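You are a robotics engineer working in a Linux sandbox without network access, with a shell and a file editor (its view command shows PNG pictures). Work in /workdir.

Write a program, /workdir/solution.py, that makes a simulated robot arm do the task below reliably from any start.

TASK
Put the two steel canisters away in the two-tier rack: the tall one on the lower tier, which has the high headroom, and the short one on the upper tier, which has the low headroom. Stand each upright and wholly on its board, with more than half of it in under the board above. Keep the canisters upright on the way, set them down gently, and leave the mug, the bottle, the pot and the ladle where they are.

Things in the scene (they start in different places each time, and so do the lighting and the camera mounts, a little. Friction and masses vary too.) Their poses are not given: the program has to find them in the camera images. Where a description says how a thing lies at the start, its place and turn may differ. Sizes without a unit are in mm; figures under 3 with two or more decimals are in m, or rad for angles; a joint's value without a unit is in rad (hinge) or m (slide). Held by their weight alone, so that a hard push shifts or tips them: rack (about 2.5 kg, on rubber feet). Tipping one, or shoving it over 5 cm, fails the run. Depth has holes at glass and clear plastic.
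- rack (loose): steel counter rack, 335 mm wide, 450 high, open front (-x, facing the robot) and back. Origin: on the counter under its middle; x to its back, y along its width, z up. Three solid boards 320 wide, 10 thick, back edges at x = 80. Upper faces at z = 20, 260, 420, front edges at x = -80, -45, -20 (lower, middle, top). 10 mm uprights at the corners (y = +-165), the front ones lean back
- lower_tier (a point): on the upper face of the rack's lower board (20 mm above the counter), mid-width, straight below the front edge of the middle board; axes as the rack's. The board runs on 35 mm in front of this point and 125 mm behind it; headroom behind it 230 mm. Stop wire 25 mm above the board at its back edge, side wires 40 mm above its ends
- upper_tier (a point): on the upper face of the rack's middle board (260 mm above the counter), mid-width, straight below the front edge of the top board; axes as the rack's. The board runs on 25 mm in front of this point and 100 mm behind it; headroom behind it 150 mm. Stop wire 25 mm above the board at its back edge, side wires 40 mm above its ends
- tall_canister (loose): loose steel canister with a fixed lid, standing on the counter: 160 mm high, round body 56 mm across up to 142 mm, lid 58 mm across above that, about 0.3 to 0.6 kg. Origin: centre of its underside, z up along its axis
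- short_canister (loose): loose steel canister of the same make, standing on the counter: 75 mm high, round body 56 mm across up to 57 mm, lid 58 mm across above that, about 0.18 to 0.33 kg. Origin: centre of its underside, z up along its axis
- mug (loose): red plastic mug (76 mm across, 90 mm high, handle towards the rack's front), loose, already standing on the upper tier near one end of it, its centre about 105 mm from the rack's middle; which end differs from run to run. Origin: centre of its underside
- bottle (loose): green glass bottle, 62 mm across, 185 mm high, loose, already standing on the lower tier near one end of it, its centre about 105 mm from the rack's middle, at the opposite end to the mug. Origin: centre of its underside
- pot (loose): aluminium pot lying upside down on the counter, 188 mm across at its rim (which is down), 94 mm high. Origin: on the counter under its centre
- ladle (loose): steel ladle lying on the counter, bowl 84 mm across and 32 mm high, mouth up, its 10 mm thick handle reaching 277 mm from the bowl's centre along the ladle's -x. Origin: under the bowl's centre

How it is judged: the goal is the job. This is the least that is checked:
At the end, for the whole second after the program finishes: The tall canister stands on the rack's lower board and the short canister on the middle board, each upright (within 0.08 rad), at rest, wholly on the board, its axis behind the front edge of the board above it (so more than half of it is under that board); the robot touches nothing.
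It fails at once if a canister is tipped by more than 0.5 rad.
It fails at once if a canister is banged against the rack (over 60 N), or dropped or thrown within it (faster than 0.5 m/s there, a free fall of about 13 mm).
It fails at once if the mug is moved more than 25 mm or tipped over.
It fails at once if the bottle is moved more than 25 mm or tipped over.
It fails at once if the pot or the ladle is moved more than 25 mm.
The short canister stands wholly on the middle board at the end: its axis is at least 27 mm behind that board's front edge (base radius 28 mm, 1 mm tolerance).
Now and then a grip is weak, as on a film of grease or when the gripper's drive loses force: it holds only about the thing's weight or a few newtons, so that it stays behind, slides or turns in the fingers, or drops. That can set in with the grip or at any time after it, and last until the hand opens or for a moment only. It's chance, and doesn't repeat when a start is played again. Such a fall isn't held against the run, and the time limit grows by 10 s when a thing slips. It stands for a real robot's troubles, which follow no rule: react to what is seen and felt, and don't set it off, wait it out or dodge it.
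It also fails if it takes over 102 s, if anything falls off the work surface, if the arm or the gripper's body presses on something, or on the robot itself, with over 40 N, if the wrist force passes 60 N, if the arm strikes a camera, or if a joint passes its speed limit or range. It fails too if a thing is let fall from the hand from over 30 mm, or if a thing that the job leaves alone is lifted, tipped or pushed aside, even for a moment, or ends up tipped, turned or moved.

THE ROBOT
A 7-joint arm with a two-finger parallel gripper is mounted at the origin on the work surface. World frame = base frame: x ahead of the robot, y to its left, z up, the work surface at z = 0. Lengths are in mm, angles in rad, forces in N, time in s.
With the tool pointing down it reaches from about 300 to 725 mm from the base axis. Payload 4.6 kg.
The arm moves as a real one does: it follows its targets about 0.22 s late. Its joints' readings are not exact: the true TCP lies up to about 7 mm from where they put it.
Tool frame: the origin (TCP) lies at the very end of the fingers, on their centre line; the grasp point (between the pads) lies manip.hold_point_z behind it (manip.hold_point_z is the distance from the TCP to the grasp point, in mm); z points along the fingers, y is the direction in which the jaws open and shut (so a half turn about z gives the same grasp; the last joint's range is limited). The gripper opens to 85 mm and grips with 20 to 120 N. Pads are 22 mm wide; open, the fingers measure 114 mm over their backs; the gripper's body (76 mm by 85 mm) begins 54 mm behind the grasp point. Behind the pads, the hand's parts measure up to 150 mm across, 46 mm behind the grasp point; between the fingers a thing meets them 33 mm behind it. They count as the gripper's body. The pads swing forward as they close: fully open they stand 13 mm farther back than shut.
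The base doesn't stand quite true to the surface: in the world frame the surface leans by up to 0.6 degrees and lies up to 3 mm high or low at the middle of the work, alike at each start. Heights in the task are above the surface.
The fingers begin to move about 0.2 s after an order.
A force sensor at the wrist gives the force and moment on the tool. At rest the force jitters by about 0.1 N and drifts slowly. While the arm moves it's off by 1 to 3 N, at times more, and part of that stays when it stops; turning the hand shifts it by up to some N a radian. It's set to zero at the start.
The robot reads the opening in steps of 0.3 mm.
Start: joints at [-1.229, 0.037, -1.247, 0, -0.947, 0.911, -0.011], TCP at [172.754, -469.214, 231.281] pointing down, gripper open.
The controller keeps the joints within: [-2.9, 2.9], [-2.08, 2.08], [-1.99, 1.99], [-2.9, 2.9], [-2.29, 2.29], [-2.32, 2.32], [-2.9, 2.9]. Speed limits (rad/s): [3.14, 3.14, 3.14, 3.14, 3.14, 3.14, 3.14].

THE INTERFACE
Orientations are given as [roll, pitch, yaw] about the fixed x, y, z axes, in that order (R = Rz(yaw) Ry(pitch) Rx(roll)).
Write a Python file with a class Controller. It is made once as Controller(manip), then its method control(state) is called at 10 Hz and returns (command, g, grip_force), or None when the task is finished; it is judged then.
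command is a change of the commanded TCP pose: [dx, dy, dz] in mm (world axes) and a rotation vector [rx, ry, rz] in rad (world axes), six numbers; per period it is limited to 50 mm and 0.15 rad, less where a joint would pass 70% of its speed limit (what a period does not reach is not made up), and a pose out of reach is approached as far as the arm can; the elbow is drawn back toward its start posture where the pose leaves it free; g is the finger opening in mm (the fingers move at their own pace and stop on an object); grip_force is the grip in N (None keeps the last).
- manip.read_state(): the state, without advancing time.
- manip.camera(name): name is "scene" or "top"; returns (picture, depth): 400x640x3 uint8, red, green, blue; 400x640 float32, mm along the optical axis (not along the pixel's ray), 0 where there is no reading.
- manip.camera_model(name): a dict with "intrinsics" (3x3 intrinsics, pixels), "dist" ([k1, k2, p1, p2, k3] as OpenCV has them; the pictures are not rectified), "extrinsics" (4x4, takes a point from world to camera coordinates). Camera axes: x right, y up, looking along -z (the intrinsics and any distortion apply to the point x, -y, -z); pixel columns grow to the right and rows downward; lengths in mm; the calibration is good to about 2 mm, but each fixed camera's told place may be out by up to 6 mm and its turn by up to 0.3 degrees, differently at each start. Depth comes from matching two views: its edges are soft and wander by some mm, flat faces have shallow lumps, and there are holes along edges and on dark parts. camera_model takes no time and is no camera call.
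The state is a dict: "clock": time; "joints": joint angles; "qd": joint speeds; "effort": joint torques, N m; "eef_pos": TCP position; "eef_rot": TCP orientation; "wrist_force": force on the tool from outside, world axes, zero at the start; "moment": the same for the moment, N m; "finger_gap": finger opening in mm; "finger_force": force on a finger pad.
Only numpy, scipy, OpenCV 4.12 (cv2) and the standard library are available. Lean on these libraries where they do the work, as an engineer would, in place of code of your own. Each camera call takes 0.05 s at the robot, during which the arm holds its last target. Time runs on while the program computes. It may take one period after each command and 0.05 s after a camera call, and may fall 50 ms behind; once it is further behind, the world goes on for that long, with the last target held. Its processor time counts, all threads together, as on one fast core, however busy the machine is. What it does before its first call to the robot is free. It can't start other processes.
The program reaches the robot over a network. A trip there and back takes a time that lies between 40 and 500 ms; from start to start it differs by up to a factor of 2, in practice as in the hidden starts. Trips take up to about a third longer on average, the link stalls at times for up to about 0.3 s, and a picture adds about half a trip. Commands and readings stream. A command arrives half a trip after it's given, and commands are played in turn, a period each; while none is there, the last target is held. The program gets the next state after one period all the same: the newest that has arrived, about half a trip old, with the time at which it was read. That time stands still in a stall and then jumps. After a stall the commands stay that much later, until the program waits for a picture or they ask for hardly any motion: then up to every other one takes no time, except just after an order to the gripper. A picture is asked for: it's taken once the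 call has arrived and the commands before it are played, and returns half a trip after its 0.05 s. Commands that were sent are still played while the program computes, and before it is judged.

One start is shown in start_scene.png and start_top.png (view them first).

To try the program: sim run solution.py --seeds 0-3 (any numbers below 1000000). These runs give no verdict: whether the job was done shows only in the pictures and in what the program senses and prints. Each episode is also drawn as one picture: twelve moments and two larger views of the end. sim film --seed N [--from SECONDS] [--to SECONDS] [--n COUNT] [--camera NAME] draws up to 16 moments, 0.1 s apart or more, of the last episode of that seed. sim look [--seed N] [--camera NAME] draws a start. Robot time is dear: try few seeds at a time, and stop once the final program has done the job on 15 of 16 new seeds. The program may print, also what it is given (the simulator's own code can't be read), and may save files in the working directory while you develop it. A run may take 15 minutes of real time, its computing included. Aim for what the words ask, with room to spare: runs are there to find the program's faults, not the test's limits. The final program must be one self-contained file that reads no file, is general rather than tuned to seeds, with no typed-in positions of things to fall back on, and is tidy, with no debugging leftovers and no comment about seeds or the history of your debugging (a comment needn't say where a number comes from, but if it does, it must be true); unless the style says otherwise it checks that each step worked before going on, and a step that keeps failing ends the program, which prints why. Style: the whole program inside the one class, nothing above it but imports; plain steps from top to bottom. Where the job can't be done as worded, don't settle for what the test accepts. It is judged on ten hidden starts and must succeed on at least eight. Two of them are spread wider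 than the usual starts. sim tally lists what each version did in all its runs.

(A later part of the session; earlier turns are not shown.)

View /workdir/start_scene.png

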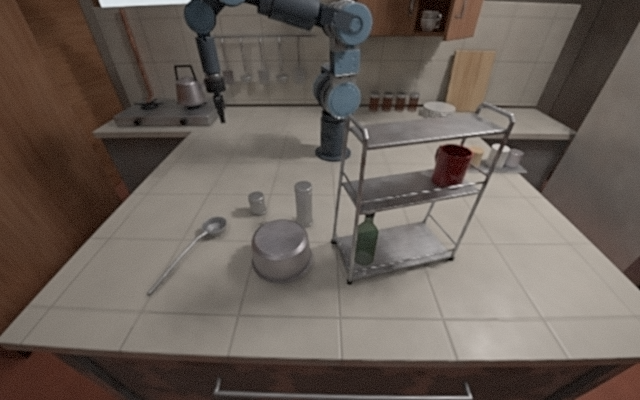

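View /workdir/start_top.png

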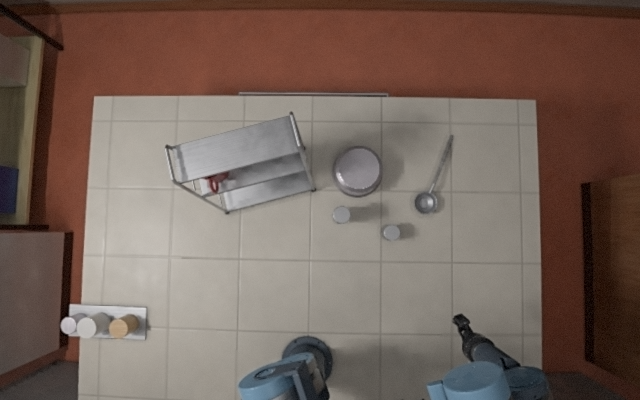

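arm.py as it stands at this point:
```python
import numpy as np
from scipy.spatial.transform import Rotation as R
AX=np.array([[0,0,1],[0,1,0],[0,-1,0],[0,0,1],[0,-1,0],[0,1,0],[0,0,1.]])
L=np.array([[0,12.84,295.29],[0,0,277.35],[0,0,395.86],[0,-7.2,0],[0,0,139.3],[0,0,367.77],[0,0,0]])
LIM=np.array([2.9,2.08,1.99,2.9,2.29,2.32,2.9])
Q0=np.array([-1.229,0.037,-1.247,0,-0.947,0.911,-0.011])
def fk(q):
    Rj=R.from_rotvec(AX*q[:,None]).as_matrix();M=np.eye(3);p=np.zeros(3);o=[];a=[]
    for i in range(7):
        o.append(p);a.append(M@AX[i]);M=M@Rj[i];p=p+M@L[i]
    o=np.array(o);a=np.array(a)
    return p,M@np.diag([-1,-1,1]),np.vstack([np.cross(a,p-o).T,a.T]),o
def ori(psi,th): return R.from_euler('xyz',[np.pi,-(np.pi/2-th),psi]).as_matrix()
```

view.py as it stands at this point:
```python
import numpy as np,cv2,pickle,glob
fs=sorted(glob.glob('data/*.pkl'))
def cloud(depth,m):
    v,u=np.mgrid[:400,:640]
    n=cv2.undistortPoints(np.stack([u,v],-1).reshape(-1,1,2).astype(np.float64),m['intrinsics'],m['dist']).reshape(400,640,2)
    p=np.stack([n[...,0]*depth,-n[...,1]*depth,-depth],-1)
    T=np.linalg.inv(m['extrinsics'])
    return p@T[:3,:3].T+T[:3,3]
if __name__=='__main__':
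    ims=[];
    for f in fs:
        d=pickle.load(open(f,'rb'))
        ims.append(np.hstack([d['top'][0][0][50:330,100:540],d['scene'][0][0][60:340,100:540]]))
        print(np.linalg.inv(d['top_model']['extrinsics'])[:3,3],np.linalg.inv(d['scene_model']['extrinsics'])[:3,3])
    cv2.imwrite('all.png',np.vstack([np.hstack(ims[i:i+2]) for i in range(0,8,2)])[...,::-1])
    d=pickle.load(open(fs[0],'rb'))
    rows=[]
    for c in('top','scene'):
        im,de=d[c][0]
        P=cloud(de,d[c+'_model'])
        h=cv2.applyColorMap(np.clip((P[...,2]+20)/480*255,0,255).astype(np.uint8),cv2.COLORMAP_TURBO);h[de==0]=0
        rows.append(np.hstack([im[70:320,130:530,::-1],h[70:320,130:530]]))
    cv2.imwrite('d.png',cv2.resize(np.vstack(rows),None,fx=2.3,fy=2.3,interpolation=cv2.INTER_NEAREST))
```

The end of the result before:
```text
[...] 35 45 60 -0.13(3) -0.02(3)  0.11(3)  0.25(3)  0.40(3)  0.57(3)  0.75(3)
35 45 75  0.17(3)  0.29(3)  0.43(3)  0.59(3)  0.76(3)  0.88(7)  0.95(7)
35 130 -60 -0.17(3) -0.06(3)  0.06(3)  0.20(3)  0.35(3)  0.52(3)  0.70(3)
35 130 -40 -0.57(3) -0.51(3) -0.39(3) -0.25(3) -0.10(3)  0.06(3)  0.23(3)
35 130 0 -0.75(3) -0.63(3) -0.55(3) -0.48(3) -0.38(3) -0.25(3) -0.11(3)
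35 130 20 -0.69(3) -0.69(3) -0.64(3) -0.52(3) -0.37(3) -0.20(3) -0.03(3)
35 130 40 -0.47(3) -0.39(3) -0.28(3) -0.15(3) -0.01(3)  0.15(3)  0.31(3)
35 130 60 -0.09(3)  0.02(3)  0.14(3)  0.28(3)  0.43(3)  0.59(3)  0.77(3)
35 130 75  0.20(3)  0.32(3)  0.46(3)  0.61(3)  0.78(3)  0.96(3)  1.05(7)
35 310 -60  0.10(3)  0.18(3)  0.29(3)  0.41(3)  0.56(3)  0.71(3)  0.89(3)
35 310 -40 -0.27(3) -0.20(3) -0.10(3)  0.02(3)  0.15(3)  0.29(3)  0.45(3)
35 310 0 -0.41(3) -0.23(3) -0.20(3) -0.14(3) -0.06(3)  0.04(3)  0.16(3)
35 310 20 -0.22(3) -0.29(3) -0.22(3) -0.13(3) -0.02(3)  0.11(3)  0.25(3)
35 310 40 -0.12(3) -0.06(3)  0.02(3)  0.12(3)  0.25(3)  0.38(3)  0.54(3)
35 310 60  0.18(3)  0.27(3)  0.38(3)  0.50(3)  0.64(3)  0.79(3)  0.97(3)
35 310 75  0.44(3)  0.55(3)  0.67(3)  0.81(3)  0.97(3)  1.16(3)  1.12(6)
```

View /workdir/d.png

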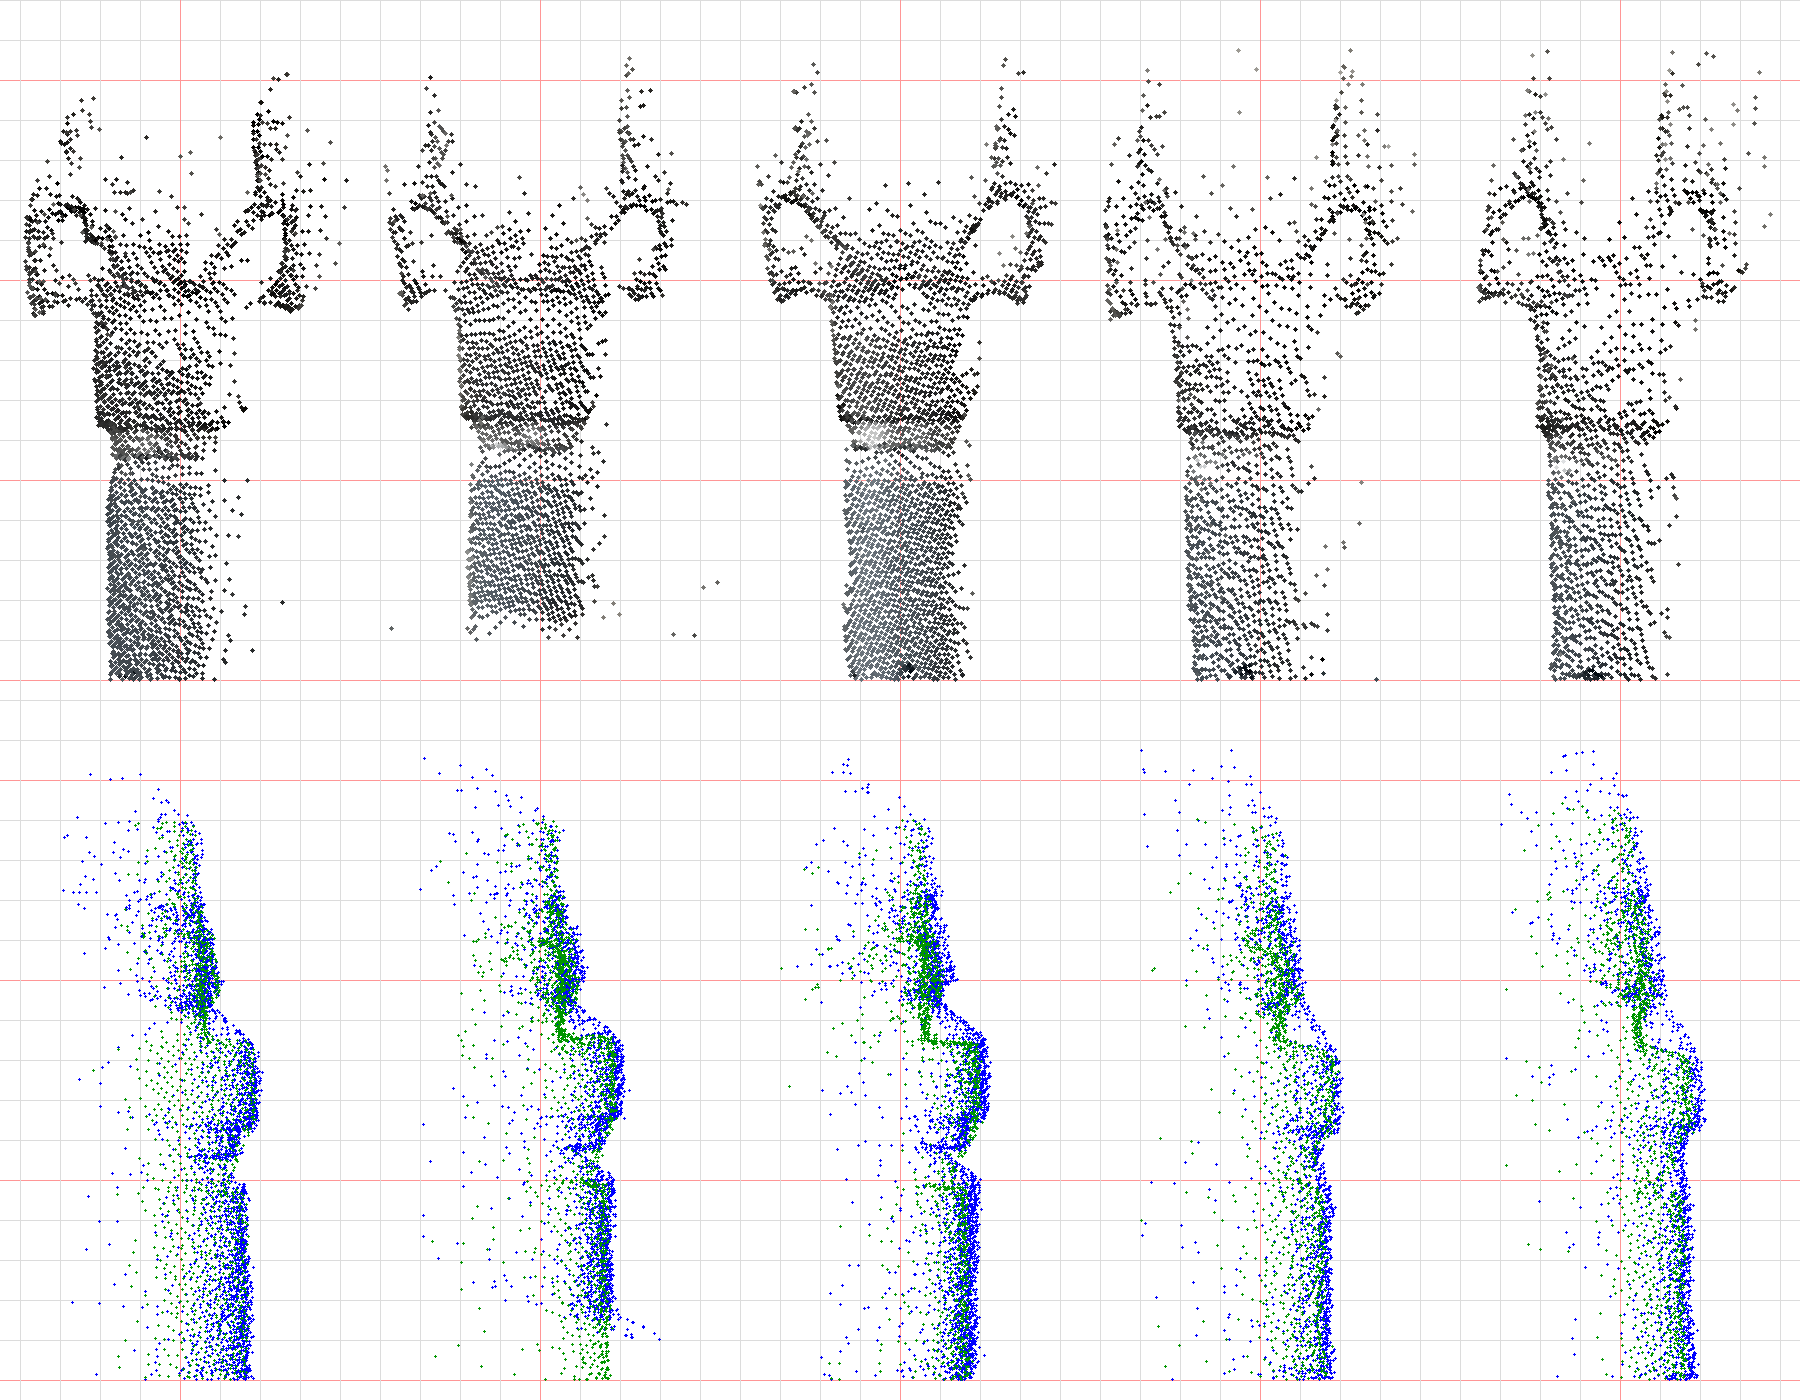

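```bash
cd /workdir; cat >> arm.py <<'E'
def ik(p,M,q,n=8,gain=.3):
    for i in range(n):
        pp,MM,J,o=fk(q);J[:3]/=1000;e=np.r_[(p-pp)/1000,R.from_matrix(M@MM.T).as_rotvec()]
        free=np.ones(7,bool)
        for k in range(3):
            Jf=J*free;Jp=Jf.T@np.linalg.inv(Jf@Jf.T+1e-5*np.eye(6));d=(Jp@e+gain*(np.eye(7)-Jp@Jf)@((Q0-q)*free))*free
            bad=(abs(q)>=LIM-1e-6)&(d*q>0)
            if not bad.any():break
            free&=~bad
        q=np.clip(q+d,-LIM,LIM)
    return q
E
cat > ws3.py <<'E'
from arm import *
np.set_printoptions(suppress=True,linewidth=170)
th=np.radians(33);a6=367.77*np.cos(th)
for W in (370,400):
 for side in(1,-1):
  for z in (25,140,300):
    for r in (400,470,540,610,680):
        dl=side*np.arccos(np.clip((r*r+a6**2-W*W)/(2*r*a6),-1,1))
        q=Q0.copy();b=.2
        for u in np.linspace(0,1,20):
            a=-1.218*(1-u)+u*b;rr=500*(1-u)+u*r;p=np.array([rr*np.cos(a),rr*np.sin(a),231*(1-u)+u*z])
            q=ik(p,ori(a+u*dl,np.pi/2*(1-u)+u*th),q)
        pp,M,J,o=fk(q)
        if side==1 or z==140:print(W,z,r,round(np.degrees(dl)),q.round(2),np.linalg.norm(pp-p).round(1),'j5',((o[4]-pp)@M).round(),np.hypot(*o[4,:2]).round(),o[4,2].round())
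E
python3 ws3.py
cat > per1.py <<'E'
from view import *
from scipy import ndimage as ni
for f in fs:
  d=pickle.load(open(f,'rb'));print(f)
  for cam in('top','scene'):
   for k in(0,1):
    de=d[cam][k][1];P=cloud(de,d[cam+'_model']);ok=(de>0)&(P[...,0]>300)&(P[...,0]<850)&(abs(P[...,1])<550)
    t=P[ok&(abs(P[...,2])<20)]
    for i in range(3):
        A=np.c_[t[:,:2],np.ones(len(t))];c=np.linalg.lstsq(A,t[:,2],rcond=None)[0];t=t[abs(t[:,2]-A@c)<7]
    h=P[...,2]-P[...,:2]@c[:2]-c[2];out=[]
    for z in(75,160,420):
        lab,n=ni.label(ni.binary_opening(ok&(abs(h-z)<8),np.ones((4,4))))
        for i in range(1,n+1):
            m=lab==i
            if z<200 and 90<m.sum()<300 and cam=='top': out+=[*P[m][:,:2].mean(0),np.median(h[m])]
            if z>200 and m.sum()>1500:(x,y),s,a=cv2.minAreaRect(P[m][:,:2].astype(np.float32));out+=[x,y,*s,a,np.median(h[m])]
    print('  ',cam,c.round(4).tolist(),np.round(out,1).tolist())
E
python3 per1.py
```

```text
370 25 400 61 [-0.89  0.21 -1.99  0.77 -1.23  0.39 -2.41] 0.0 j5 [  40.  -36. -496.] 375.0 329.0
370 25 470 52 [-0.83  0.25 -1.99  0.91 -1.31  0.15 -2.32] 0.0 j5 [  14.  -16. -505.] 376.0 312.0
370 25 540 41 [-0.74  0.32 -1.99  1.07 -1.42 -0.16 -2.26] 0.1 j5 [ -14.   17. -505.] 376.0 288.0
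370 25 610 29 [-0.62  0.45 -1.99  1.34 -1.64 -0.66 -2.29] 0.1 j5 [ -56.   64. -478.] 371.0 238.0
370 25 680 0 [ 0.2   0.13 -1.99 -0.05 -1.04 -1.01  0.05] 0.0 j5 [ 118.   -6. -442.] 374.0 364.0
370 140 400 61 [-0.91 -0.1  -1.99  0.8  -1.28  0.57 -2.19] 0.0 j5 [  44.  -61. -485.] 347.0 441.0
370 140 470 52 [-0.83 -0.07 -1.99  0.91 -1.34  0.32 -2.07] 0.0 j5 [  21.  -39. -500.] 351.0 430.0
370 140 540 41 [-0.73 -0.03 -1.99  1.01 -1.41  0.02 -1.94] 0.0 j5 [   1.   -2. -507.] 356.0 417.0
370 140 610 29 [-0.58  0.01 -1.99  1.12 -1.49 -0.38 -1.81] 0.1 j5 [ -12.   51. -497.] 361.0 400.0
370 140 680 0 [ 0.11 -0.18 -1.99  0.22 -1.08 -0.73 -0.25] 0.0 j5 [  90.   23. -471.] 335.0 472.0
370 300 400 61 [-0.94 -0.33 -1.84  0.92 -1.26  0.87 -1.89] 0.0 j5 [  34. -101. -458.] 305.0 578.0
370 300 470 52 [-0.83 -0.38 -1.89  0.98 -1.17  0.74 -1.73] 0.0 j5 [  15.  -92. -471.] 294.0 569.0
370 300 540 41 [-0.69 -0.42 -1.94  1.   -1.06  0.58 -1.55] 0.0 j5 [  -2.  -76. -485.] 281.0 563.0
370 300 610 29 [-0.48 -0.48 -1.99  0.94 -0.92  0.36 -1.3 ] 0.0 j5 [ -13.  -48. -498.] 268.0 560.0
370 300 680 0 [ 0.18 -0.52 -1.99  0.03 -0.68 -0.   -0.04] 0.0 j5 [   1.    0. -507.] 255.0 577.0
370 140 400 -61 [ 1.27 -0.07 -1.99 -0.82 -1.29  0.51  2.19] 0.0 j5 [  40.   56. -489.] 355.0 440.0
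370 140 470 -52 [ 1.19 -0.03 -1.99 -0.92 -1.36  0.25  2.07] 0.0 j5 [  17.   31. -503.] 360.0 428.0
370 140 540 -41 [ 1.08  0.01 -1.99 -1.03 -1.43 -0.06  1.95] 0.1 j5 [  -3.   -8. -507.] 365.0 414.0
370 140 610 -29 [ 0.93  0.06 -1.99 -1.15 -1.52 -0.47  1.84] 0.1 j5 [ -17.  -61. -492.] 372.0 394.0
370 140 680 0 [ 0.11 -0.18 -1.99  0.22 -1.08 -0.73 -0.25] 0.0 j5 [  90.   23. -471.] 335.0 472.0
400 25 400 67 [-0.81  0.19 -1.99  0.76 -0.98  0.68 -2.4 ] 0.0 j5 [  65.  -59. -476.] 374.0 339.0
400 25 470 57 [-0.76  0.21 -1.99  0.89 -1.04  0.47 -2.3 ] 0.0 j5 [  42.  -47. -492.] 375.0 328.0
400 25 540 47 [-0.7   0.25 -1.99  1.03 -1.12  0.21 -2.21] 0.0 j5 [  17.  -23. -504.] 375.0 314.0
400 25 610 35 [-0.6   0.31 -1.99  1.2  -1.24 -0.15 -2.16] 0.1 j5 [ -11.   17. -506.] 375.0 291.0
400 25 680 19 [-0.44  0.53 -1.99  1.68 -1.65 -0.89 -2.38] 0.2 j5 [ -78.   74. -456.] 365.0 208.0
400 140 400 67 [-0.83 -0.06 -1.95  0.79 -1.11  0.77 -2.21] 0.0 j5 [  58.  -78. -467.] 357.0 443.0
400 140 470 57 [-0.77 -0.08 -1.99  0.89 -1.07  0.63 -2.08] 0.0 j5 [  39.  -71. -481.] 349.0 435.0
400 140 540 47 [-0.69 -0.06 -1.99  0.99 -1.13  0.36 -1.95] 0.0 j5 [  18.  -46. -498.] 352.0 427.0
400 140 610 35 [-0.57 -0.03 -1.99  1.07 -1.18  0.03 -1.81] 0.0 j5 [   1.   -4. -507.] 355.0 417.0
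400 140 680 19 [-0.38 -0.   -1.99  1.16 -1.24 -0.44 -1.61] 0.1 j5 [  -3.   59. -494.] 359.0 407.0
400 300 400 67 [-0.87 -0.22 -1.74  0.9  -1.25  0.91 -1.94] 0.0 j5 [  40. -103. -453.] 336.0 580.0
400 300 470 57 [-0.8  -0.26 -1.79  0.96 -1.16  0.78 -1.78] 0.0 j5 [  21.  -96. -466.] 326.0 571.0
400 300 540 47 [-0.68 -0.3  -1.84  0.99 -1.06  0.64 -1.62] 0.0 j5 [   4.  -83. -480.] 315.0 565.0
400 300 610 35 [-0.52 -0.34 -1.89  0.98 -0.94  0.45 -1.42] 0.0 j5 [  -9.  -60. -493.] 303.0 561.0
400 300 680 19 [-0.24 -0.39 -1.92  0.8  -0.77  0.18 -1.02] 0.0 j5 [ -13.  -21. -505.] 290.0 564.0
400 140 400 -67 [ 1.19 -0.07 -1.99 -0.8  -1.04  0.79  2.2 ] 0.0 j5 [  59.   80. -466.] 354.0 443.0
400 140 470 -57 [ 1.13 -0.05 -1.99 -0.91 -1.09  0.56  2.08] 0.0 j5 [  36.   65. -486.] 357.0 435.0
400 140 540 -47 [ 1.05 -0.02 -1.99 -1.   -1.14  0.29  1.96] 0.0 j5 [  15.   37. -501.] 361.0 426.0
400 140 610 -35 [ 0.93  0.01 -1.99 -1.1  -1.21 -0.04  1.83] 0.1 j5 [  -2.   -6. -507.] 365.0 415.0
400 140 680 -19 [ 0.74  0.05 -1.99 -1.21 -1.29 -0.54  1.66] 0.1 j5 [  -6.  -71. -488.] 370.0 400.0
data/0_867.pkl
   top [-0.0056, 0.0072, 10.9134] [442.6, -314.2, 74.5, 452.9, -121.1, 158.4, 702.1, 130.8, 101.3, 315.4, 6.5, 419.3]
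   top [-0.0064, 0.0072, 11.4417] [442.4, -313.1, 74.5, 451.4, -123.0, 159.0, 702.3, 129.7, 100.3, 313.1, 6.2, 419.2]
   scene [-0.0098, 0.0097, 13.8876] [690.2, 130.8, 118.7, 344.6, 6.0, 421.2]
   scene [-0.0098, 0.0096, 13.8905] [692.3, 127.0, 114.1, 337.1, 6.3, 421.1]
data/1_868.pkl
   top [-0.0019, 0.0063, 9.816] [587.4, -259.0, 75.4, 525.8, -120.8, 160.0, 697.8, 264.9, 100.8, 313.2, 7.5, 419.5]
   top [-0.0022, 0.0059, 10.0354] [587.0, -258.2, 73.3, 526.3, -120.6, 159.4, 697.5, 262.6, 98.9, 318.3, 7.1, 419.7]
   scene [-0.005, 0.0114, 4.3538] [687.4, 261.6, 112.3, 334.7, 7.5, 419.2]
   scene [-0.0051, 0.0113, 4.3755] [688.8, 264.1, 108.4, 337.2, 7.6, 419.4]
data/2_870.pkl
   top [-0.0046, 0.0026, 7.0999] [532.9, -146.9, 74.5, 517.8, -320.3, 159.7, 700.7, 216.3, 102.3, 318.2, 14.8, 420.1]
   top [-0.0053, 0.0028, 7.5286] [534.2, -149.0, 74.2, 516.3, -317.6, 160.3, 701.1, 217.2, 99.2, 318.3, 16.2, 420.0]
   scene [-0.0038, 0.0043, 1.4374] [697.0, 222.0, 108.4, 343.7, 16.1, 421.1]
   scene [-0.004, 0.0043, 1.597] [696.5, 220.3, 110.8, 342.3, 16.3, 421.2]
data/3_866.pkl
   top [-0.0072, 0.0114, 2.9981] [523.0, -13.2, 73.4, 492.4, -185.6, 160.0, 677.5, 233.0, 100.5, 316.6, 22.2, 420.8]
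   top [-0.0073, 0.0112, 3.0417] [523.8, -13.9, 73.4, 492.6, -186.7, 161.0, 678.4, 232.2, 99.9, 317.0, 22.3, 420.9]
   scene [-0.004, 0.0089, 1.6682] [679.3, 222.0, 112.0, 336.7, 22.6, 420.2]
   scene [-0.0039, 0.0092, 1.638] [679.7, 222.9, 110.2, 340.0, 22.5, 420.2]
data/4_1618.pkl
   top [-0.0057, 0.0062, 5.7478] [491.6, -364.8, 74.3, 591.7, -63.0, 158.3, 696.0, 268.6, 97.6, 312.0, 6.8, 418.8]
   top [-0.0052, 0.0061, 5.5077] [492.0, -364.3, 73.7, 590.7, -63.4, 158.0, 696.1, 267.5, 98.2, 309.6, 6.9, 418.7]
   scene [-0.0076, 0.007, 13.0084] [693.5, 267.8, 114.0, 335.7, 7.7, 419.4]
   scene [-0.0072, 0.0069, 12.7816] [693.9, 270.9, 110.7, 341.3, 7.4, 419.4]
data/5_1627.pkl
   top [-0.0014, 0.0051, 3.7339] [586.8, -269.2, 73.3, 549.6, -178.7, 158.9, 686.6, 225.6, 98.9, 313.8, 8.6, 420.0]
   top [-0.001, 0.0044, 3.4667] [584.1, -268.2, 73.2, 549.0, -178.2, 158.7, 687.4, 227.6, 101.0, 317.2, 9.0, 419.9]
   scene [-0.009, 0.007, 13.0386] [691.3, 226.1, 106.4, 336.5, 10.1, 418.0]
   scene [-0.0089, 0.0072, 13.0199] [689.9, 226.0, 109.1, 335.0, 9.9, 417.9]
data/6_1621.pkl
   top [-0.0055, 0.0066, 5.7839] [476.4, -96.7, 74.4, 467.4, -292.1, 160.1, 655.8, 307.6, 100.5, 315.9, 10.6, 419.5]
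   top [-0.0052, 0.0064, 5.534] [476.5, -102.4, 73.6, 467.4, -291.2, 159.2, 655.0, 307.5, 100.3, 313.5, 10.2, 419.5]
   scene [-0.0079, 0.0042, 11.439] [655.8, 307.0, 110.4, 344.4, 11.3, 418.6]
   scene [-0.0082, 0.0042, 11.7228] [657.1, 306.1, 108.6, 341.9, 11.2, 418.5]
data/7_1624.pkl
   top [-0.0037, 0.0015, 5.384] [473.4, -329.2, 74.6, 515.4, 38.2, 158.6, 661.9, 160.7, 98.7, 316.1, 12.3, 420.3]
   top [-0.0033, 0.0019, 5.2488] [472.3, -329.6, 75.1, 516.0, 38.7, 158.9, 662.0, 161.3, 98.1, 317.1, 12.5, 420.0]
   scene [-0.0034, 0.0061, 6.4735] [664.6, 163.5, 109.4, 341.3, 12.9, 420.0]
   scene [-0.0034, 0.0062, 6.3959] [664.5, 159.5, 112.0, 335.1, 12.7, 420.1]
```

```bash
cd /workdir; cat > solution.py <<'E'
import itertools

import cv2
import numpy as np
from scipy import ndimage
from scipy.optimize import least_squares
from scipy.spatial import cKDTree
from scipy.spatial.transform import Rotation


class Controller:
    """Stands the tall canister on the rack's lower board and the short one on its middle board.

    Each canister is taken from the side, just under its lid, with the hand pitched down and
    turned off the radial line so that the long wrist stays clear of the arm's base.

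    Positions are in the counter frame: the top camera's world, levelled so that the counter is
    z = 0. A hand pose is [x, y, z, heading, pitch], where x, y, z is the spot between the pads
    that a held canister's axis passes through. Lengths are in mm, angles in rad.
    Steps that move the robot are generators that yield one command per period.
    """

    PERIOD = 0.1
    ATTEMPTS = 4

    # Canisters and rack; x values are in the rack's frame.
    RADIUS = 28.0
    HEIGHT = {"tall": 160.0, "short": 75.0}
    BOARD = {"tall": 20.0, "short": 260.0}
    EDGE_ABOVE = {"tall": -45.0, "short": -20.0}
    DEPTH_UNDER = 30.0
    STANDOFF_X = -130.0

    # Grasp.
    PITCH = np.radians(33)
    BELOW_TOP = 35.0
    AHEAD_OF_PADS = 5.0
    PAD_SETBACK = 4.5
    BACK_OFF = 70.0
    OPEN = 85.0
    GRIP = 60.0
    LIGHT_GRIP = 25.0
    HOVER = 12.0

    # Arm: the last pitch joint lies WRIST behind the TCP and needs WRIST_RANGE from the base axis.
    WRIST = 368.0
    WRIST_RANGE = 400.0
    TUBE_RADIUS = 32.5
    TRAVEL_Z = 250.0
    PARK = np.array([340.0, 0.0, 270.0, 0.0, np.pi / 2])

    # The open hand and the wrist as balls: tool y, tool z, radius.
    BALLS = np.array(
        [(s * y, z, r) for s in (-1, 1) for y, z, r in
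         [(46, -16, 11), (47, -32, 12), (52, -50, 14), (61, -66, 15), (60, -88, 15), (58, -110, 15)]]
        + [(0, -112, 42), (0, -150, 43), (0, -190, 37), (0, -230, 37), (0, -270, 37), (0, -310, 45),
           (0, -368, 75), (0, -480, 130)], float)
    # Centre line of an open finger and its linkage: tool y, tool z.
    FINGER = np.array([(48, -18), (50, -58), (68, -64), (62, -111), (40, -109)], float)

    def __init__(self, manip):
        self.manip = manip
        self.tip_ahead = manip.hold_point_z + self.PAD_SETBACK
        self.models = {name: manip.camera_model(name) for name in ("top", "scene")}
        self.rays = {name: self.pixel_rays(model) for name, model in self.models.items()}
        self.to_world = {name: np.linalg.inv(model["extrinsics"]) for name, model in self.models.items()}
        self.to_counter = dict(self.to_world)
        self.level = np.eye(3)
        self.hand_error = np.zeros(3)
        self.opening, self.grip = self.OPEN, self.GRIP
        self.steps = self.job()

    def control(self, state):
        self.state = state
        try:
            return next(self.steps, None)
        except RuntimeError as reason:
            print(f"Stopped at {self.state['clock']:.1f} s: {reason}")
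            return None

    # ------------------------------------------------------------------ the job

    def job(self):
        self.survey()
        tries = dict.fromkeys(self.HEIGHT, 0)
        while True:
            places = self.find_canisters()
            waiting = [name for name in self.HEIGHT if not self.is_stowed(name, places[name])]
            if not waiting:
                print("Both canisters stand in the rack.")
                return
            plan = self.choose_plan(waiting, places)
            name = plan["name"]
            tries[name] += 1
            if tries[name] > self.ATTEMPTS:
                raise RuntimeError(f"the {name} canister is not in place after {self.ATTEMPTS} tries")
            if (yield from self.pick(plan)) and (yield from self.carry(plan)):
                yield from self.set_down(plan)
            yield from self.release_and_park(plan)

    def pick(self, plan):
        """Grips the canister and lifts it a little. True if it came along."""
        name, place = plan["name"], plan["place"]
        for pose in plan["approach"]:
            yield from self.move(pose, 260)
        yield from self.settle()

        # See hand and canister in one picture, so that the camera's and the arm's errors cancel.
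        picture, points = self.look("top")
        self.locate_hand(picture, points)
        lid = self.find_lid(points, place[2] + self.HEIGHT[name], near=place)
        if lid is not None:
            place = np.r_[(place[:2] + lid[:2]) / 2, place[2]]
        grasp = self.holding(name, place, plan["heading"])
        yield from self.move(self.backed_off(grasp, 0.8 * self.BACK_OFF), 60)
        yield from self.move(grasp, 60)
        yield from self.settle()

        yield from self.set_fingers(0.0, self.GRIP)
        if not self.has_canister():
            print(f"Missed the {name} canister.")
            return False
        yield from self.move(self.raised(grasp, 2 * self.HOVER), 50)
        yield from self.settle()
        return self.held_offset(name) is not None

    def carry(self, plan):
        """Brings the canister to just above its place on the board. True if it is still held."""
        name = plan["name"]
        for pose in plan["route"]:
            if not (yield from self.move(pose, 130, self.has_canister)):
                print(f"The {name} canister slipped out on the way.")
                return False
        yield from self.settle()

        # From here on steer the canister itself, as seen next to the rack.
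        offset = self.held_offset(name)
        if offset is None:
            return False
        self.hand_error += offset
        self.pose[:3] += offset
        yield from self.move(plan["route"][-1], 60)
        if not (yield from self.move(self.raised(plan["goal"], self.HOVER), 80, self.has_canister)):
            print(f"The {name} canister slipped out at the rack.")
            return False
        return True

    def set_down(self, plan):
        """Lowers the canister until the board takes its weight."""
        self.grip = self.LIGHT_GRIP
        yield from self.move(self.raised(plan["goal"], 5.0), 20)
        yield from self.settle()
        hanging = self.state["wrist_force"][2]

        def in_the_air():
            return self.has_canister() and self.state["wrist_force"][2] - hanging < 2.5

        if (yield from self.move(self.raised(plan["goal"], -8.0), 4, in_the_air, ease=False)):
            raise RuntimeError(f"felt no board under the {plan['name']} canister")
        yield from self.move(self.measured_pose(), 40)

    def release_and_park(self, plan):
        yield from self.set_fingers(self.OPEN, self.grip)
        if self.state["finger_gap"] < self.OPEN - 5:
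            raise RuntimeError("the fingers do not open")
        for pose in self.way_out(self.pose, plan["side"]):
            yield from self.move(pose, 160)
        yield from self.move(self.PARK, 260)
        yield from self.settle()

    def has_canister(self):
        return abs(self.state["finger_gap"] - 2 * self.RADIUS) < 6

    def held_offset(self, name):
        """Where the held canister is seen, relative to where it should hang; None if it slipped."""
        _, points = self.look("top")
        expected = self.pose[:3] + [0, 0, self.BELOW_TOP]
        lid = self.find_lid(points, expected[2], near=expected)
        if lid is None or not self.has_canister():
            print(f"The {name} canister is not in the hand as it should be.")
            return None
        return lid - expected

    def is_stowed(self, name, place):
        x, y, z = self.in_rack_frame(place)
        return z == self.BOARD[name] and self.EDGE_ABOVE[name] + 12 < x < 50 and abs(y) < 125

    # ------------------------------------------------------------------ seeing

    @staticmethod
    def pixel_rays(model):
        """For each pixel, the point in camera axes at unit depth."""
        pixels = np.dstack(np.meshgrid(np.arange(640.0), np.arange(400.0)))
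        flat = cv2.undistortPoints(pixels.reshape(-1, 1, 2), model["intrinsics"], model["dist"])
        x, y = flat.reshape(400, 640, 2).transpose(2, 0, 1)
        return np.dstack([x, -y, -np.ones_like(x)])

    def look(self, camera):
        """A picture and its points in the counter frame (NaN where there is no depth)."""
        picture, depth = self.manip.camera(camera)
        self.state = self.manip.read_state()
        frame = self.to_counter[camera]
        points = self.rays[camera] * np.where(depth > 0, depth, np.nan)[..., None]
        return picture, points @ frame[:3, :3].T + frame[:3, 3]

    @staticmethod
    def in_work_area(points):
        return (points[..., 0] > 280) & (points[..., 0] < 900) & (np.abs(points[..., 1]) < 600)

    def survey(self):
        """Finds the counter, the rack and the things that stay where they are."""
        clouds, racks = {}, {}
        for camera in ("top", "scene"):
            _, points = self.look(camera)
            frame = self.fit_counter(points)
            self.to_counter[camera] = frame @ self.to_counter[camera]
            clouds[camera] = points @ frame[:3, :3].T + frame[:3, 3]
            racks[camera] = self.fit_rack(clouds[camera])
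            if camera == "top":
                self.level, self.hand_error = frame[:3, :3], frame[:3, 3].copy()
        self.rack_origin, self.rack_yaw = racks["top"]
        self.rack_axes = Rotation.from_euler("z", self.rack_yaw).as_matrix()

        # Shift the scene camera so that both cameras agree on the rack.
        shift = self.rack_origin - racks["scene"][0]
        self.to_counter["scene"][:3, 3] += shift
        self.fresh_clouds = {"top": clouds["top"], "scene": clouds["scene"] + shift}

        self.mug_y = self.find_mug(self.fresh_clouds["scene"])
        self.fixed_obstacles = np.vstack([self.rack_obstacles(), self.counter_obstacles(clouds["top"])])
        self.pose = self.measured_pose()
        self.sent = self.state["eef_pos"].copy(), Rotation.from_euler("xyz", self.state["eef_rot"])

    def fit_counter(self, points):
        """The rigid transform that puts the counter at z = 0."""
        flat = points[self.in_work_area(points) & (np.abs(points[..., 2]) < 25)][::5]
        if len(flat) < 500:
            raise RuntimeError("cannot see the counter")
        for _ in range(3):
            terms = np.c_[flat[:, :2], np.ones(len(flat))]
            plane = np.linalg.lstsq(terms, flat[:, 2], rcond=None)[0]
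            flat = flat[np.abs(terms @ plane - flat[:, 2]) < 7]
        frame = np.eye(4)
        frame[:3, :3] = Rotation.from_rotvec([-plane[1], plane[0], 0]).as_matrix()
        frame[2, 3] = -plane[2]
        return frame

    def patches(self, points, height):
        """The level patches at about this height, each as an array of points."""
        mask = self.in_work_area(points) & (np.abs(points[..., 2] - height) < 9)
        closed = cv2.morphologyEx(mask.astype(np.uint8), cv2.MORPH_CLOSE, np.ones((3, 3), np.uint8))
        labels, _ = ndimage.label(cv2.morphologyEx(closed, cv2.MORPH_OPEN, np.ones((5, 5), np.uint8)))
        return [points[box][(labels[box] == i) & mask[box]]
                for i, box in enumerate(ndimage.find_objects(labels), 1)]

    def fit_rack(self, points):
        """The rack's origin and yaw, from its 320 x 100 top board, centred at x = 30."""
        for patch in sorted(self.patches(points, 420), key=len, reverse=True):
            centre, size, angle = cv2.minAreaRect(patch[:, :2].astype(np.float32))
            if 290 < max(size) < 365 and 85 < min(size) < 135:
                yaw = np.radians(angle if size[0] < size[1] else angle + 90)
                back = np.array([np.cos(yaw), np.sin(yaw)])
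                back *= np.sign(back @ centre)
                return np.r_[centre - 30 * back, 0], np.arctan2(back[1], back[0])
        raise RuntimeError("cannot find the rack")

    def in_rack_frame(self, points):
        return (points - self.rack_origin) @ self.rack_axes

    def from_rack_frame(self, points):
        return np.asarray(points, float) @ self.rack_axes.T + self.rack_origin

    def find_mug(self, points):
        """The mug's y in the rack; the bottle stands at the opposite end."""
        x, y, z = self.in_rack_frame(points).reshape(-1, 3).T
        inside = (np.abs(x - 10) < 55) & (np.abs(z - 330) < 20)
        left, right = (np.sum(inside & (np.abs(y - end) < 40)) for end in (105, -105))
        if max(left, right) < 2 * min(left, right) + 20:
            raise RuntimeError("cannot tell at which end the mug stands")
        return 105.0 if left > right else -105.0

    def find_lid(self, points, height, near=None):
        """The centre of a canister's lid at about this height in the top view, or None."""
        for patch in sorted(self.patches(points, height), key=len, reverse=True):
            centre, size, _ = cv2.minAreaRect(patch[:, :2].astype(np.float32))
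            is_near = near is None or np.linalg.norm(np.subtract(centre, near[:2])) < 25
            if is_near and 36 < min(size) and max(size) < 70:
                return np.r_[patch[:, :2].mean(axis=0), np.median(patch[:, 2])]
        return None

    def find_in_rack(self, points, name):
        """The base of this canister if the scene camera sees it upright on its board, or None."""
        height, board = self.HEIGHT[name], self.BOARD[name]
        local = self.in_rack_frame(points).reshape(-1, 3)
        x, y, z = local.T
        neighbour_y = self.mug_y if name == "short" else -self.mug_y
        wall = local[(np.abs(x + 15) < 85) & (np.abs(y) < 120) & (np.abs(y - neighbour_y) > 48)
                     & (z > board + 0.45 * height) & (z < board + height - 8), :2]
        if len(wall) < 30:
            return None
        camera = self.in_rack_frame(self.to_counter["scene"][:3, 3])[:2]
        middle = np.median(wall, axis=0)
        guess = middle + 22 * (middle - camera) / np.linalg.norm(middle - camera)
        fit = least_squares(lambda c: np.linalg.norm(wall - c, axis=1) - self.RADIUS, guess,
                            loss="cauchy", f_scale=2)
        on_wall = np.sum(np.abs(fit.fun) < 4)
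        on_lid = np.sum((np.hypot(x - fit.x[0], y - fit.x[1]) < 32) & (np.abs(z - board - height) < 12))
        if on_wall < max(30, 0.4 * len(wall)) or on_lid < 10:
            return None
        return self.from_rack_frame([*fit.x, board])

    def find_canisters(self):
        """The base centre of each canister, standing on the counter or on its board."""
        places = {}
        for _ in range(3):
            clouds, self.fresh_clouds = self.fresh_clouds, {}
            for name, height in self.HEIGHT.items():
                for camera in ("top", "scene"):
                    if name in places:
                        break
                    if camera not in clouds:
                        clouds[camera] = self.look(camera)[1]
                    if camera == "top":
                        lid = self.find_lid(clouds[camera], height)
                        place = None if lid is None else np.r_[lid[:2], 0]
                    else:
                        place = self.find_in_rack(clouds[camera], name)
                    if place is not None:
                        places[name] = place
            if len(places) == len(self.HEIGHT):
                return places
        lost = " or the ".join(name for name in self.HEIGHT if name not in places)
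        raise RuntimeError(f"cannot see the {lost} canister standing upright")

    def locate_hand(self, picture, points):
        """Corrects the hand's position in the counter frame from a top view of the open hand."""
        pose = self.measured_pose()
        tcp, axes = self.tool_frame(pose)

        # The round wrist tube gives the position across the tool.
        local = ((points - tcp) @ axes).reshape(-1, 3)
        x, y, z = local.T
        tube = local[(np.abs(z + 240) < 35) & (x > 0) & (x < 55) & (np.abs(y) < 50), :2]
        if len(tube) < 60:
            raise RuntimeError("cannot see the wrist")
        across = least_squares(lambda c: np.linalg.norm(tube - c, axis=1) - self.TUBE_RADIUS, [0.0, 0.0],
                               loss="cauchy", f_scale=1.5).x

        # The dark fingers, resampled in their own plane at 1 mm per pixel, give the rest.
        ys, zs = np.meshgrid(np.arange(-110.0, 111), np.arange(-150.0, 21))
        plane = tcp + np.dstack([np.full_like(ys, across[0]), ys, zs]) @ axes.T
        to_camera, model = np.linalg.inv(self.to_counter["top"]), self.models["top"]
        in_camera = (plane.reshape(-1, 3) @ to_camera[:3, :3].T + to_camera[:3, 3]) * [1, -1, -1]
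        pixels, _ = cv2.projectPoints(in_camera, np.zeros(3), np.zeros(3), model["intrinsics"], model["dist"])
        grey = cv2.cvtColor(picture, cv2.COLOR_RGB2GRAY).astype(np.float32)
        seen = cv2.remap(grey, pixels.reshape(*ys.shape, 2).astype(np.float32), None, cv2.INTER_LINEAR)
        outline = np.ones(ys.shape, np.float32)
        for side in (-1, 1):
            for line in (self.FINGER, np.array([self.FINGER[1], (13, -102)])):
                cv2.polylines(outline, [np.int32(line * [side, 1] + [110, 150])], False, 0, 13)
        outline[:55, 68:153] = 0
        scores = cv2.matchTemplate(seen, cv2.GaussianBlur(outline, (0, 0), 2)[22:-22, 22:-22],
                                   cv2.TM_CCOEFF_NORMED)
        _, score, _, (column, row) = cv2.minMaxLoc(scores)
        if score < 0.5:
            raise RuntimeError("cannot see the fingers")

        error = axes @ [across[0], column - 22, row - 22]
        self.hand_error += error
        self.pose[:3] += error

    # ------------------------------------------------------------------ planning

    @staticmethod
    def column(centre, radius, bottom, top):
        """Points on the wall and the top of an upright cylinder."""
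        angles = np.arange(0, 2 * np.pi, 8 / radius)
        ring = np.c_[np.cos(angles), np.sin(angles)]
        layers = [(radius, z) for z in np.linspace(bottom, top, int((top - bottom) / 10) + 2)]
        layers += [(r, top) for r in np.arange(6, radius, 12)]
        return np.vstack([np.c_[centre[:2] + r * ring, np.full(len(ring), z)] for r, z in layers])

    def rack_obstacles(self):
        """Points on the rack's uprights, wires and board edges, and round the mug and the bottle."""
        rods = [[(-45, -160, 255), (-45, 160, 255)], [(-20, -160, 415), (-20, 160, 415)]]
        for y in (-160, 160):
            rods += [[(-88, y, 0), (-20, y, 450)], [(80, y, 0), (80, y, 450)],
                     [(-78, y, 60), (80, y, 60)], [(-42, y, 300), (80, y, 300)]]
        parts = [np.linspace(start, end, 60) for start, end in rods]
        for x in (0, 30):
            parts.append(self.column(np.array([x, self.mug_y]), 42, 260, 350))
            parts.append(self.column(np.array([x - 15, -self.mug_y]), 36, 20, 205))
        parts.append(self.column(np.array([-45, self.mug_y]), 18, 275, 345))
        return self.from_rack_frame(np.vstack(parts))

    def counter_obstacles(self, points):
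        """Points on whatever else is on the counter, apart from the canisters."""
        raised = self.in_work_area(points) & (points[..., 2] > 12) & (points[..., 2] < 120)
        things = points[ndimage.binary_opening(raised, np.ones((2, 2)))]
        x, y, _ = self.in_rack_frame(things).T
        things = things[(np.abs(x) > 105) | (np.abs(y) > 185)]
        for height in self.HEIGHT.values():
            lid = self.find_lid(points, height)
            if lid is not None:
                things = things[np.linalg.norm(things[:, :2] - lid[:2], axis=1) > 48]
        return np.vstack([things * [1, 1, share] for share in (1, 0.66, 0.33)])

    def tool_frame(self, pose):
        """The TCP and the tool's axes for a hand pose, or for an array of them."""
        heading, pitch = pose[..., 3], pose[..., 4]
        angles = np.stack([np.full_like(pitch, np.pi), pitch - np.pi / 2, heading], axis=-1)
        axes = Rotation.from_euler("xyz", angles).as_matrix()
        forward = np.stack([np.cos(heading), np.sin(heading), np.zeros_like(heading)], axis=-1)
        return pose[..., :3] + self.tip_ahead * axes[..., 2] - self.AHEAD_OF_PADS * forward, axes

    def holding(self, name, base, heading):
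        """The hand pose that holds this canister with its base here."""
        return np.r_[base[:2], base[2] + self.HEIGHT[name] - self.BELOW_TOP, heading, self.PITCH]

    @staticmethod
    def raised(pose, height):
        return pose + [0, 0, height, 0, 0]

    def backed_off(self, pose, distance):
        return pose - np.r_[distance * self.tool_frame(pose)[1][:, 2], 0, 0]

    def easy_heading(self, point, side):
        """The most nearly radial heading, turned to this side, that the wrist has room for."""
        reach = np.hypot(point[0], point[1])
        wrist = (self.WRIST - self.tip_ahead) * np.cos(self.PITCH) + self.AHEAD_OF_PADS
        cosine = (reach ** 2 + wrist ** 2 - self.WRIST_RANGE ** 2) / (2 * reach * wrist)
        return np.arctan2(point[1], point[0]) + side * np.arccos(np.clip(cosine, 0, 0.93))

    def way_out(self, pose, side):
        """Poses that take the open hand off a canister, out of the rack and up."""
        poses = [self.backed_off(pose, self.BACK_OFF)]
        x, y, z = self.in_rack_frame(poses[0][:3])
        if x > self.STANDOFF_X and abs(y) < 160:
            front = self.from_rack_frame([self.STANDOFF_X, y, z])
            poses.append(np.r_[front, pose[3:]])
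        if z < self.TRAVEL_Z:
            poses.append(self.raised(poses[-1], self.TRAVEL_Z - z))
        return poses

    def rate(self, poses, obstacles, held=None):
        """A path's cost and its least clearance, for the hand and the canister it holds."""
        path = np.vstack([np.linspace(a, b, int(np.linalg.norm((b - a) * [1, 1, 1, 200, 200]) / 15) + 2)
                          for a, b in zip(poses, poses[1:])])
        tcp, axes = self.tool_frame(path)
        centres = tcp[:, None] + np.einsum("nij,bj->nbi", axes[..., 1:], self.BALLS[:, :2])
        room = (obstacles.query(centres, distance_upper_bound=180)[0] - self.BALLS[:, 2]).min(axis=1)
        if held:
            points = obstacles.data
            for i, (x, y, z) in enumerate(path[:, :3]):
                top = z + self.BELOW_TOP
                level = points[(points[:, 2] > top - self.HEIGHT[held] - 12) & (points[:, 2] < top + 12)]
                gap = np.hypot(level[:, 0] - x, level[:, 1] - y).min(initial=np.inf) - self.RADIUS
                room[i] = min(room[i], gap)
        return np.sum(np.maximum(35 - room, 0) ** 3) / 1000 + 0.1 * len(path), room.min()

    def make_plan(self, name, place, side, obstacles):
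        """The best approach, route and spot on the board with the hand turned to this side."""
        board, goal_x = self.BOARD[name], self.EDGE_ABOVE[name] + self.DEPTH_UNDER

        def at(base):
            return self.holding(name, base, self.easy_heading(base, side))

        def best(options):
            return min(options, key=lambda option: option[0])

        options = []
        for y in np.arange(-45, 46, 15):
            goal = at(self.from_rack_frame([goal_x, y, board]))
            standoff = at(self.from_rack_frame([self.STANDOFF_X, y, board + self.HOVER]))
            cost_in, room_in = self.rate([standoff, self.raised(goal, self.HOVER)], obstacles, name)
            cost_out, room_out = self.rate([goal, *self.way_out(goal, side), self.PARK], obstacles)
            options.append((cost_in + cost_out, min(room_in, room_out), goal, standoff))
        goal_cost, goal_room, goal, standoff = best(options)

        options = []
        for turn in np.radians([0, 10, 20, 30, 40]):
            grasp = at(place) + [0, 0, 0, side * turn, 0]
            approach = self.way_out(grasp, side)[::-1]
            cost, room = self.rate([self.pose, *approach, grasp], obstacles)
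            too_far = abs(grasp[3] - np.arctan2(place[1], place[0])) > np.radians(92)
            options.append((cost + 3 * turn + 1e6 * too_far, room, grasp, approach))
        pick_cost, pick_room, grasp, approach = best(options)

        options = []
        for height, swerve in itertools.product((32, 115, 190), (0, 60, 120)):
            height = max(height, place[2] + self.HOVER)
            start = self.holding(name, np.r_[place[:2], height], grasp[3])
            end = np.r_[standoff[:2], start[2], standoff[3:]]
            middle = (start[:2] + end[:2]) / 2
            via = at(np.r_[middle * (1 - swerve / np.linalg.norm(middle)), height])
            route = [start, via, end, standoff] if swerve else [start, end, standoff]
            cost, room = self.rate([grasp, *route], obstacles, name)
            options.append((cost + height / 30, room, route))
        route_cost, route_room, route = best(options)

        return {"name": name, "place": place, "side": side, "heading": grasp[3], "approach": approach,
                "route": route, "goal": goal, "cost": goal_cost + pick_cost + route_cost,
                "room": min(goal_room, pick_room, route_room)}

    def choose_plan(self, waiting, places):
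        """Plans for the tall canister, which is in the hand's way, unless only the short one has room."""
        plans = []
        for name in waiting:
            others = [self.column(place, self.RADIUS + 1, place[2], place[2] + self.HEIGHT[other])
                      for other, place in places.items() if other != name]
            obstacles = cKDTree(np.vstack([self.fixed_obstacles, *others]))
            plans.append(min((self.make_plan(name, places[name], side, obstacles) for side in (1, -1)),
                             key=lambda plan: plan["cost"]))
            if plans[-1]["room"] > 12:
                break
        plan = max(plans, key=lambda plan: plan["room"])
        if plan["room"] < 2:
            raise RuntimeError(f"no clear way to move the {plan['name']} canister")
        return plan

    # ------------------------------------------------------------------ moving

    def measured_pose(self):
        """The hand pose that the arm reports."""
        axes = self.level @ Rotation.from_euler("xyz", self.state["eef_rot"]).as_matrix()
        heading = np.arctan2(axes[0, 1], -axes[1, 1])
        pitch = np.arctan2(-axes[2, 2], axes[2, 0])
        pose = np.array([0, 0, 0, heading, pitch])
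        pose[:3] = self.level @ self.state["eef_pos"] + self.hand_error - self.tool_frame(pose)[0]
        return pose

    def command(self, pose):
        """The command that takes the arm's target to this hand pose."""
        tcp, axes = self.tool_frame(pose)
        position, rotation = self.level.T @ (tcp - self.hand_error), Rotation.from_matrix(self.level.T @ axes)
        change = np.r_[position - self.sent[0], (rotation * self.sent[1].inv()).as_rotvec()]
        self.pose, self.sent = pose.copy(), (position, rotation)
        return change, self.opening, self.grip

    def move(self, target, speed, go_on=None, ease=True):
        """Moves straight at this mean speed. False if go_on() ended the move early."""
        start, change = self.pose, target - self.pose
        seconds = max(np.linalg.norm(change[:3]) / speed, np.linalg.norm(change[3:]) / 0.6)
        count = int(np.ceil(seconds / self.PERIOD))
        for share in np.linspace(0, 1, count + 1)[1:]:
            if go_on and not go_on():
                return False
            yield self.command(start + change * ((1 - np.cos(np.pi * share)) / 2 if ease else share))
        return True

    def settle(self):
        """Waits until the arm has arrived, making up for any motion that its controller dropped."""
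        for _ in range(3):
            still, clock = 0, self.state["clock"]
            for _ in range(40):
                yield self.command(self.pose)
                position, rotation = self.state["eef_pos"], Rotation.from_euler("xyz", self.state["eef_rot"])
                slow = np.abs(self.state["qd"]).max() < 0.03
                if (slow and np.linalg.norm(position - self.sent[0]) < 2
                        and (rotation * self.sent[1].inv()).magnitude() < 0.01):
                    return
                still = still + (self.state["clock"] > clock) if slow else 0
                clock = self.state["clock"]
                if still > 10:
                    break
            if np.linalg.norm(self.state["wrist_force"]) > 25:
                raise RuntimeError("the hand is pressing on something")
            target, self.pose, self.sent = self.pose, self.measured_pose(), (position.copy(), rotation)
            yield from self.move(target, 80)
        raise RuntimeError("the arm does not reach its target")

    def set_fingers(self, opening, grip):
        """Orders the fingers and waits until they are open, or have moved and stopped."""
        self.opening, self.grip = opening, grip
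        readings = {self.state["clock"]: self.state["finger_gap"]}
        for _ in range(40):
            yield self.command(self.pose)
            readings[self.state["clock"]] = self.state["finger_gap"]
            gaps = list(readings.values())
            if abs(gaps[-1] - opening) < 3 or (abs(gaps[-1] - gaps[0]) > 10 and np.ptp(gaps[-3:]) < 0.7):
                return
E
cat > devtail.py <<'E'

import pickle as _pk, os as _os, time as _t
_C=Controller
class _M:
    def __init__(s,m,o): s.m=m;s.o=o;s.hold_point_z=m.hold_point_z;s.camera_model=m.camera_model;s.read_state=m.read_state
    def camera(s,c):
        r=s.m.camera(c);s.o.pics.append((c,r,s.m.read_state()));return r
class Controller(_C):
    def __init__(s,m):
        s.log=[];s.pics=[];s.phase='';_C.__init__(s,_M(m,s))
    def P(s,*a): print('%.1f'%s.state['clock'],*[np.round(x,2) if isinstance(x,(np.ndarray,float)) else x for x in a])
    def control(s,st):
        c=_C.control(s,st);s.log.append((st,c,s.phase,s.pose.copy() if hasattr(s,'pose') else None))
        if c is None:
            f='/workdir/log/r_%d_%d.pkl'%(s.rack_origin[0],s.rack_origin[1]);print(f);_pk.dump((s.log,s.pics,s.models),open(f,'wb'))
            Q=np.array([l[0]['joints'] for l in s.log]);print('qmax',abs(Q).max(0).round(2))
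        return c
    def find_canisters(s):
        r=_C.find_canisters(s);s.P('found(rack)',*[s.in_rack_frame(r[k]).round() for k in s.HEIGHT],'mug',s.mug_y);return r
    def choose_plan(s,*a):
        t=_t.process_time();p=_C.choose_plan(s,*a);s.P('plan',p['name'],p['side'],'room',p['room'],'hd',p['heading'],'y',s.in_rack_frame(p['goal'][:3])[1],'z',p['route'][0][2],len(p['route']),'cpu',_t.process_time()-t);return p
    def locate_hand(s,*a):
        e=s.hand_error.copy();_C.locate_hand(s,*a);s.P('hand',s.hand_error-e,s.hand_error)
    def held_offset(s,*a):
        r=_C.held_offset(s,*a);s.P('held',r,'gap',s.state['finger_gap'],s.state['finger_force'],s.state['wrist_force']);return r
    def pick(s,p): s.phase='pick';return (yield from _C.pick(s,p))
    def carry(s,p): s.phase='carry';return (yield from _C.carry(s,p))
    def set_down(s,p):
        s.phase='down';r=yield from _C.set_down(s,p);s.P('touch',s.pose[2]-p['goal'][2],s.state['wrist_force']);return r
    def release_and_park(s,p): s.phase='rel';return (yield from _C.release_and_park(s,p))
E
cat > offline.py <<'E'
import pickle,glob,time,numpy as np
from solution import Controller
np.set_printoptions(suppress=True,linewidth=170)
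class M:
    hold_point_z=18.7
    def __init__(s,d):s.d=d
    def camera_model(s,c):return s.d[c+'_model']
    def camera(s,c):return s.d[c][0]
    def read_state(s):return s.d['state']
if __name__=='__main__':
  for f in sorted(glob.glob('data/*.pkl')):
    d=pickle.load(open(f,'rb'));c=Controller(M(d));c.state=d['state'];t=time.time();c.survey();pl=c.find_canisters();print(f,c.rack_origin.round(),round(c.rack_yaw,2),c.mug_y,len(c.fixed_obstacles),round(time.time()-t,2))
    for w in(['tall','short'],['short']):
        t=time.time();p=c.choose_plan(w,pl);print('   ',p['name'],p['side'],p['room'].round(),p['cost'].round(),'hd',np.degrees([p['heading'],p['goal'][3]-c.rack_yaw]).round(),'y',c.in_rack_frame(p['goal'][:3])[1].round(),p['route'][0][2],len(p['route']),round(time.time()-t,2))
        pl['tall']=p['goal'][:3]-[0,0,125];c.pose=c.PARK.copy()
E
python3 offline.py
```

```text
data/0_867.pkl [670. 130.   0.] 0.11 -105.0 10220 0.09
    tall -1 25.0 15.0 hd [-73. -21.] y -45.0 157.0 3 0.29
    short -1 30.0 17.0 hd [-82. -14.] y 30.0 72.0 3 0.26
data/1_868.pkl [667. 264.   0.] 0.13 -105.0 10016 0.07
    tall -1 27.0 15.0 hd [-60. -11.] y -45.0 157.0 3 0.24
    short -1 10.0 98.0 hd [-50.  -4.] y 45.0 155.0 3 0.29
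data/2_870.pkl [670. 210.   0.] 0.26 -105.0 10136 0.08
    tall 1 24.0 20.0 hd [ 3. 23.] y -15.0 240.0 3 0.29
    short -1 30.0 16.0 hd [-60. -17.] y 30.0 72.0 3 0.28
data/3_866.pkl [647. 227.   0.] 0.37 -105.0 9995 0.09
    tall 1 26.0 16.0 hd [29. 17.] y -30.0 157.0 4 0.3
    short -1 28.0 15.0 hd [-51. -21.] y 30.0 72.0 3 0.26
data/4_1618.pkl [665. 263.   0.] 0.12 -105.0 10106 0.08
    tall -1 27.0 15.0 hd [-43. -10.] y -45.0 157.0 4 0.3
    short -1 32.0 18.0 hd [-70.  -4.] y 45.0 72.0 3 0.29
data/5_1627.pkl [656. 224.   0.] 0.16 -105.0 10406 0.08
    tall -1 21.0 27.0 hd [-58. -15.] y -45.0 157.0 3 0.26
    short -1 11.0 91.0 hd [-61.  -9.] y 30.0 155.0 4 0.28
data/6_1621.pkl [625. 302.   0.] 0.18 105.0 10025 0.07
    tall -1 28.0 20.0 hd [-77.  -3.] y 30.0 240.0 3 0.3
    short -1 29.0 16.0 hd [-67. -10.] y -45.0 72.0 3 0.25
data/7_1624.pkl [631. 155.   0.] 0.22 105.0 10382 0.09
    tall -1 22.0 31.0 hd [-46. -25.] y 15.0 240.0 3 0.23
    short 1 29.0 19.0 hd [ 5. 20.] y -30.0 155.0 3 0.26
```

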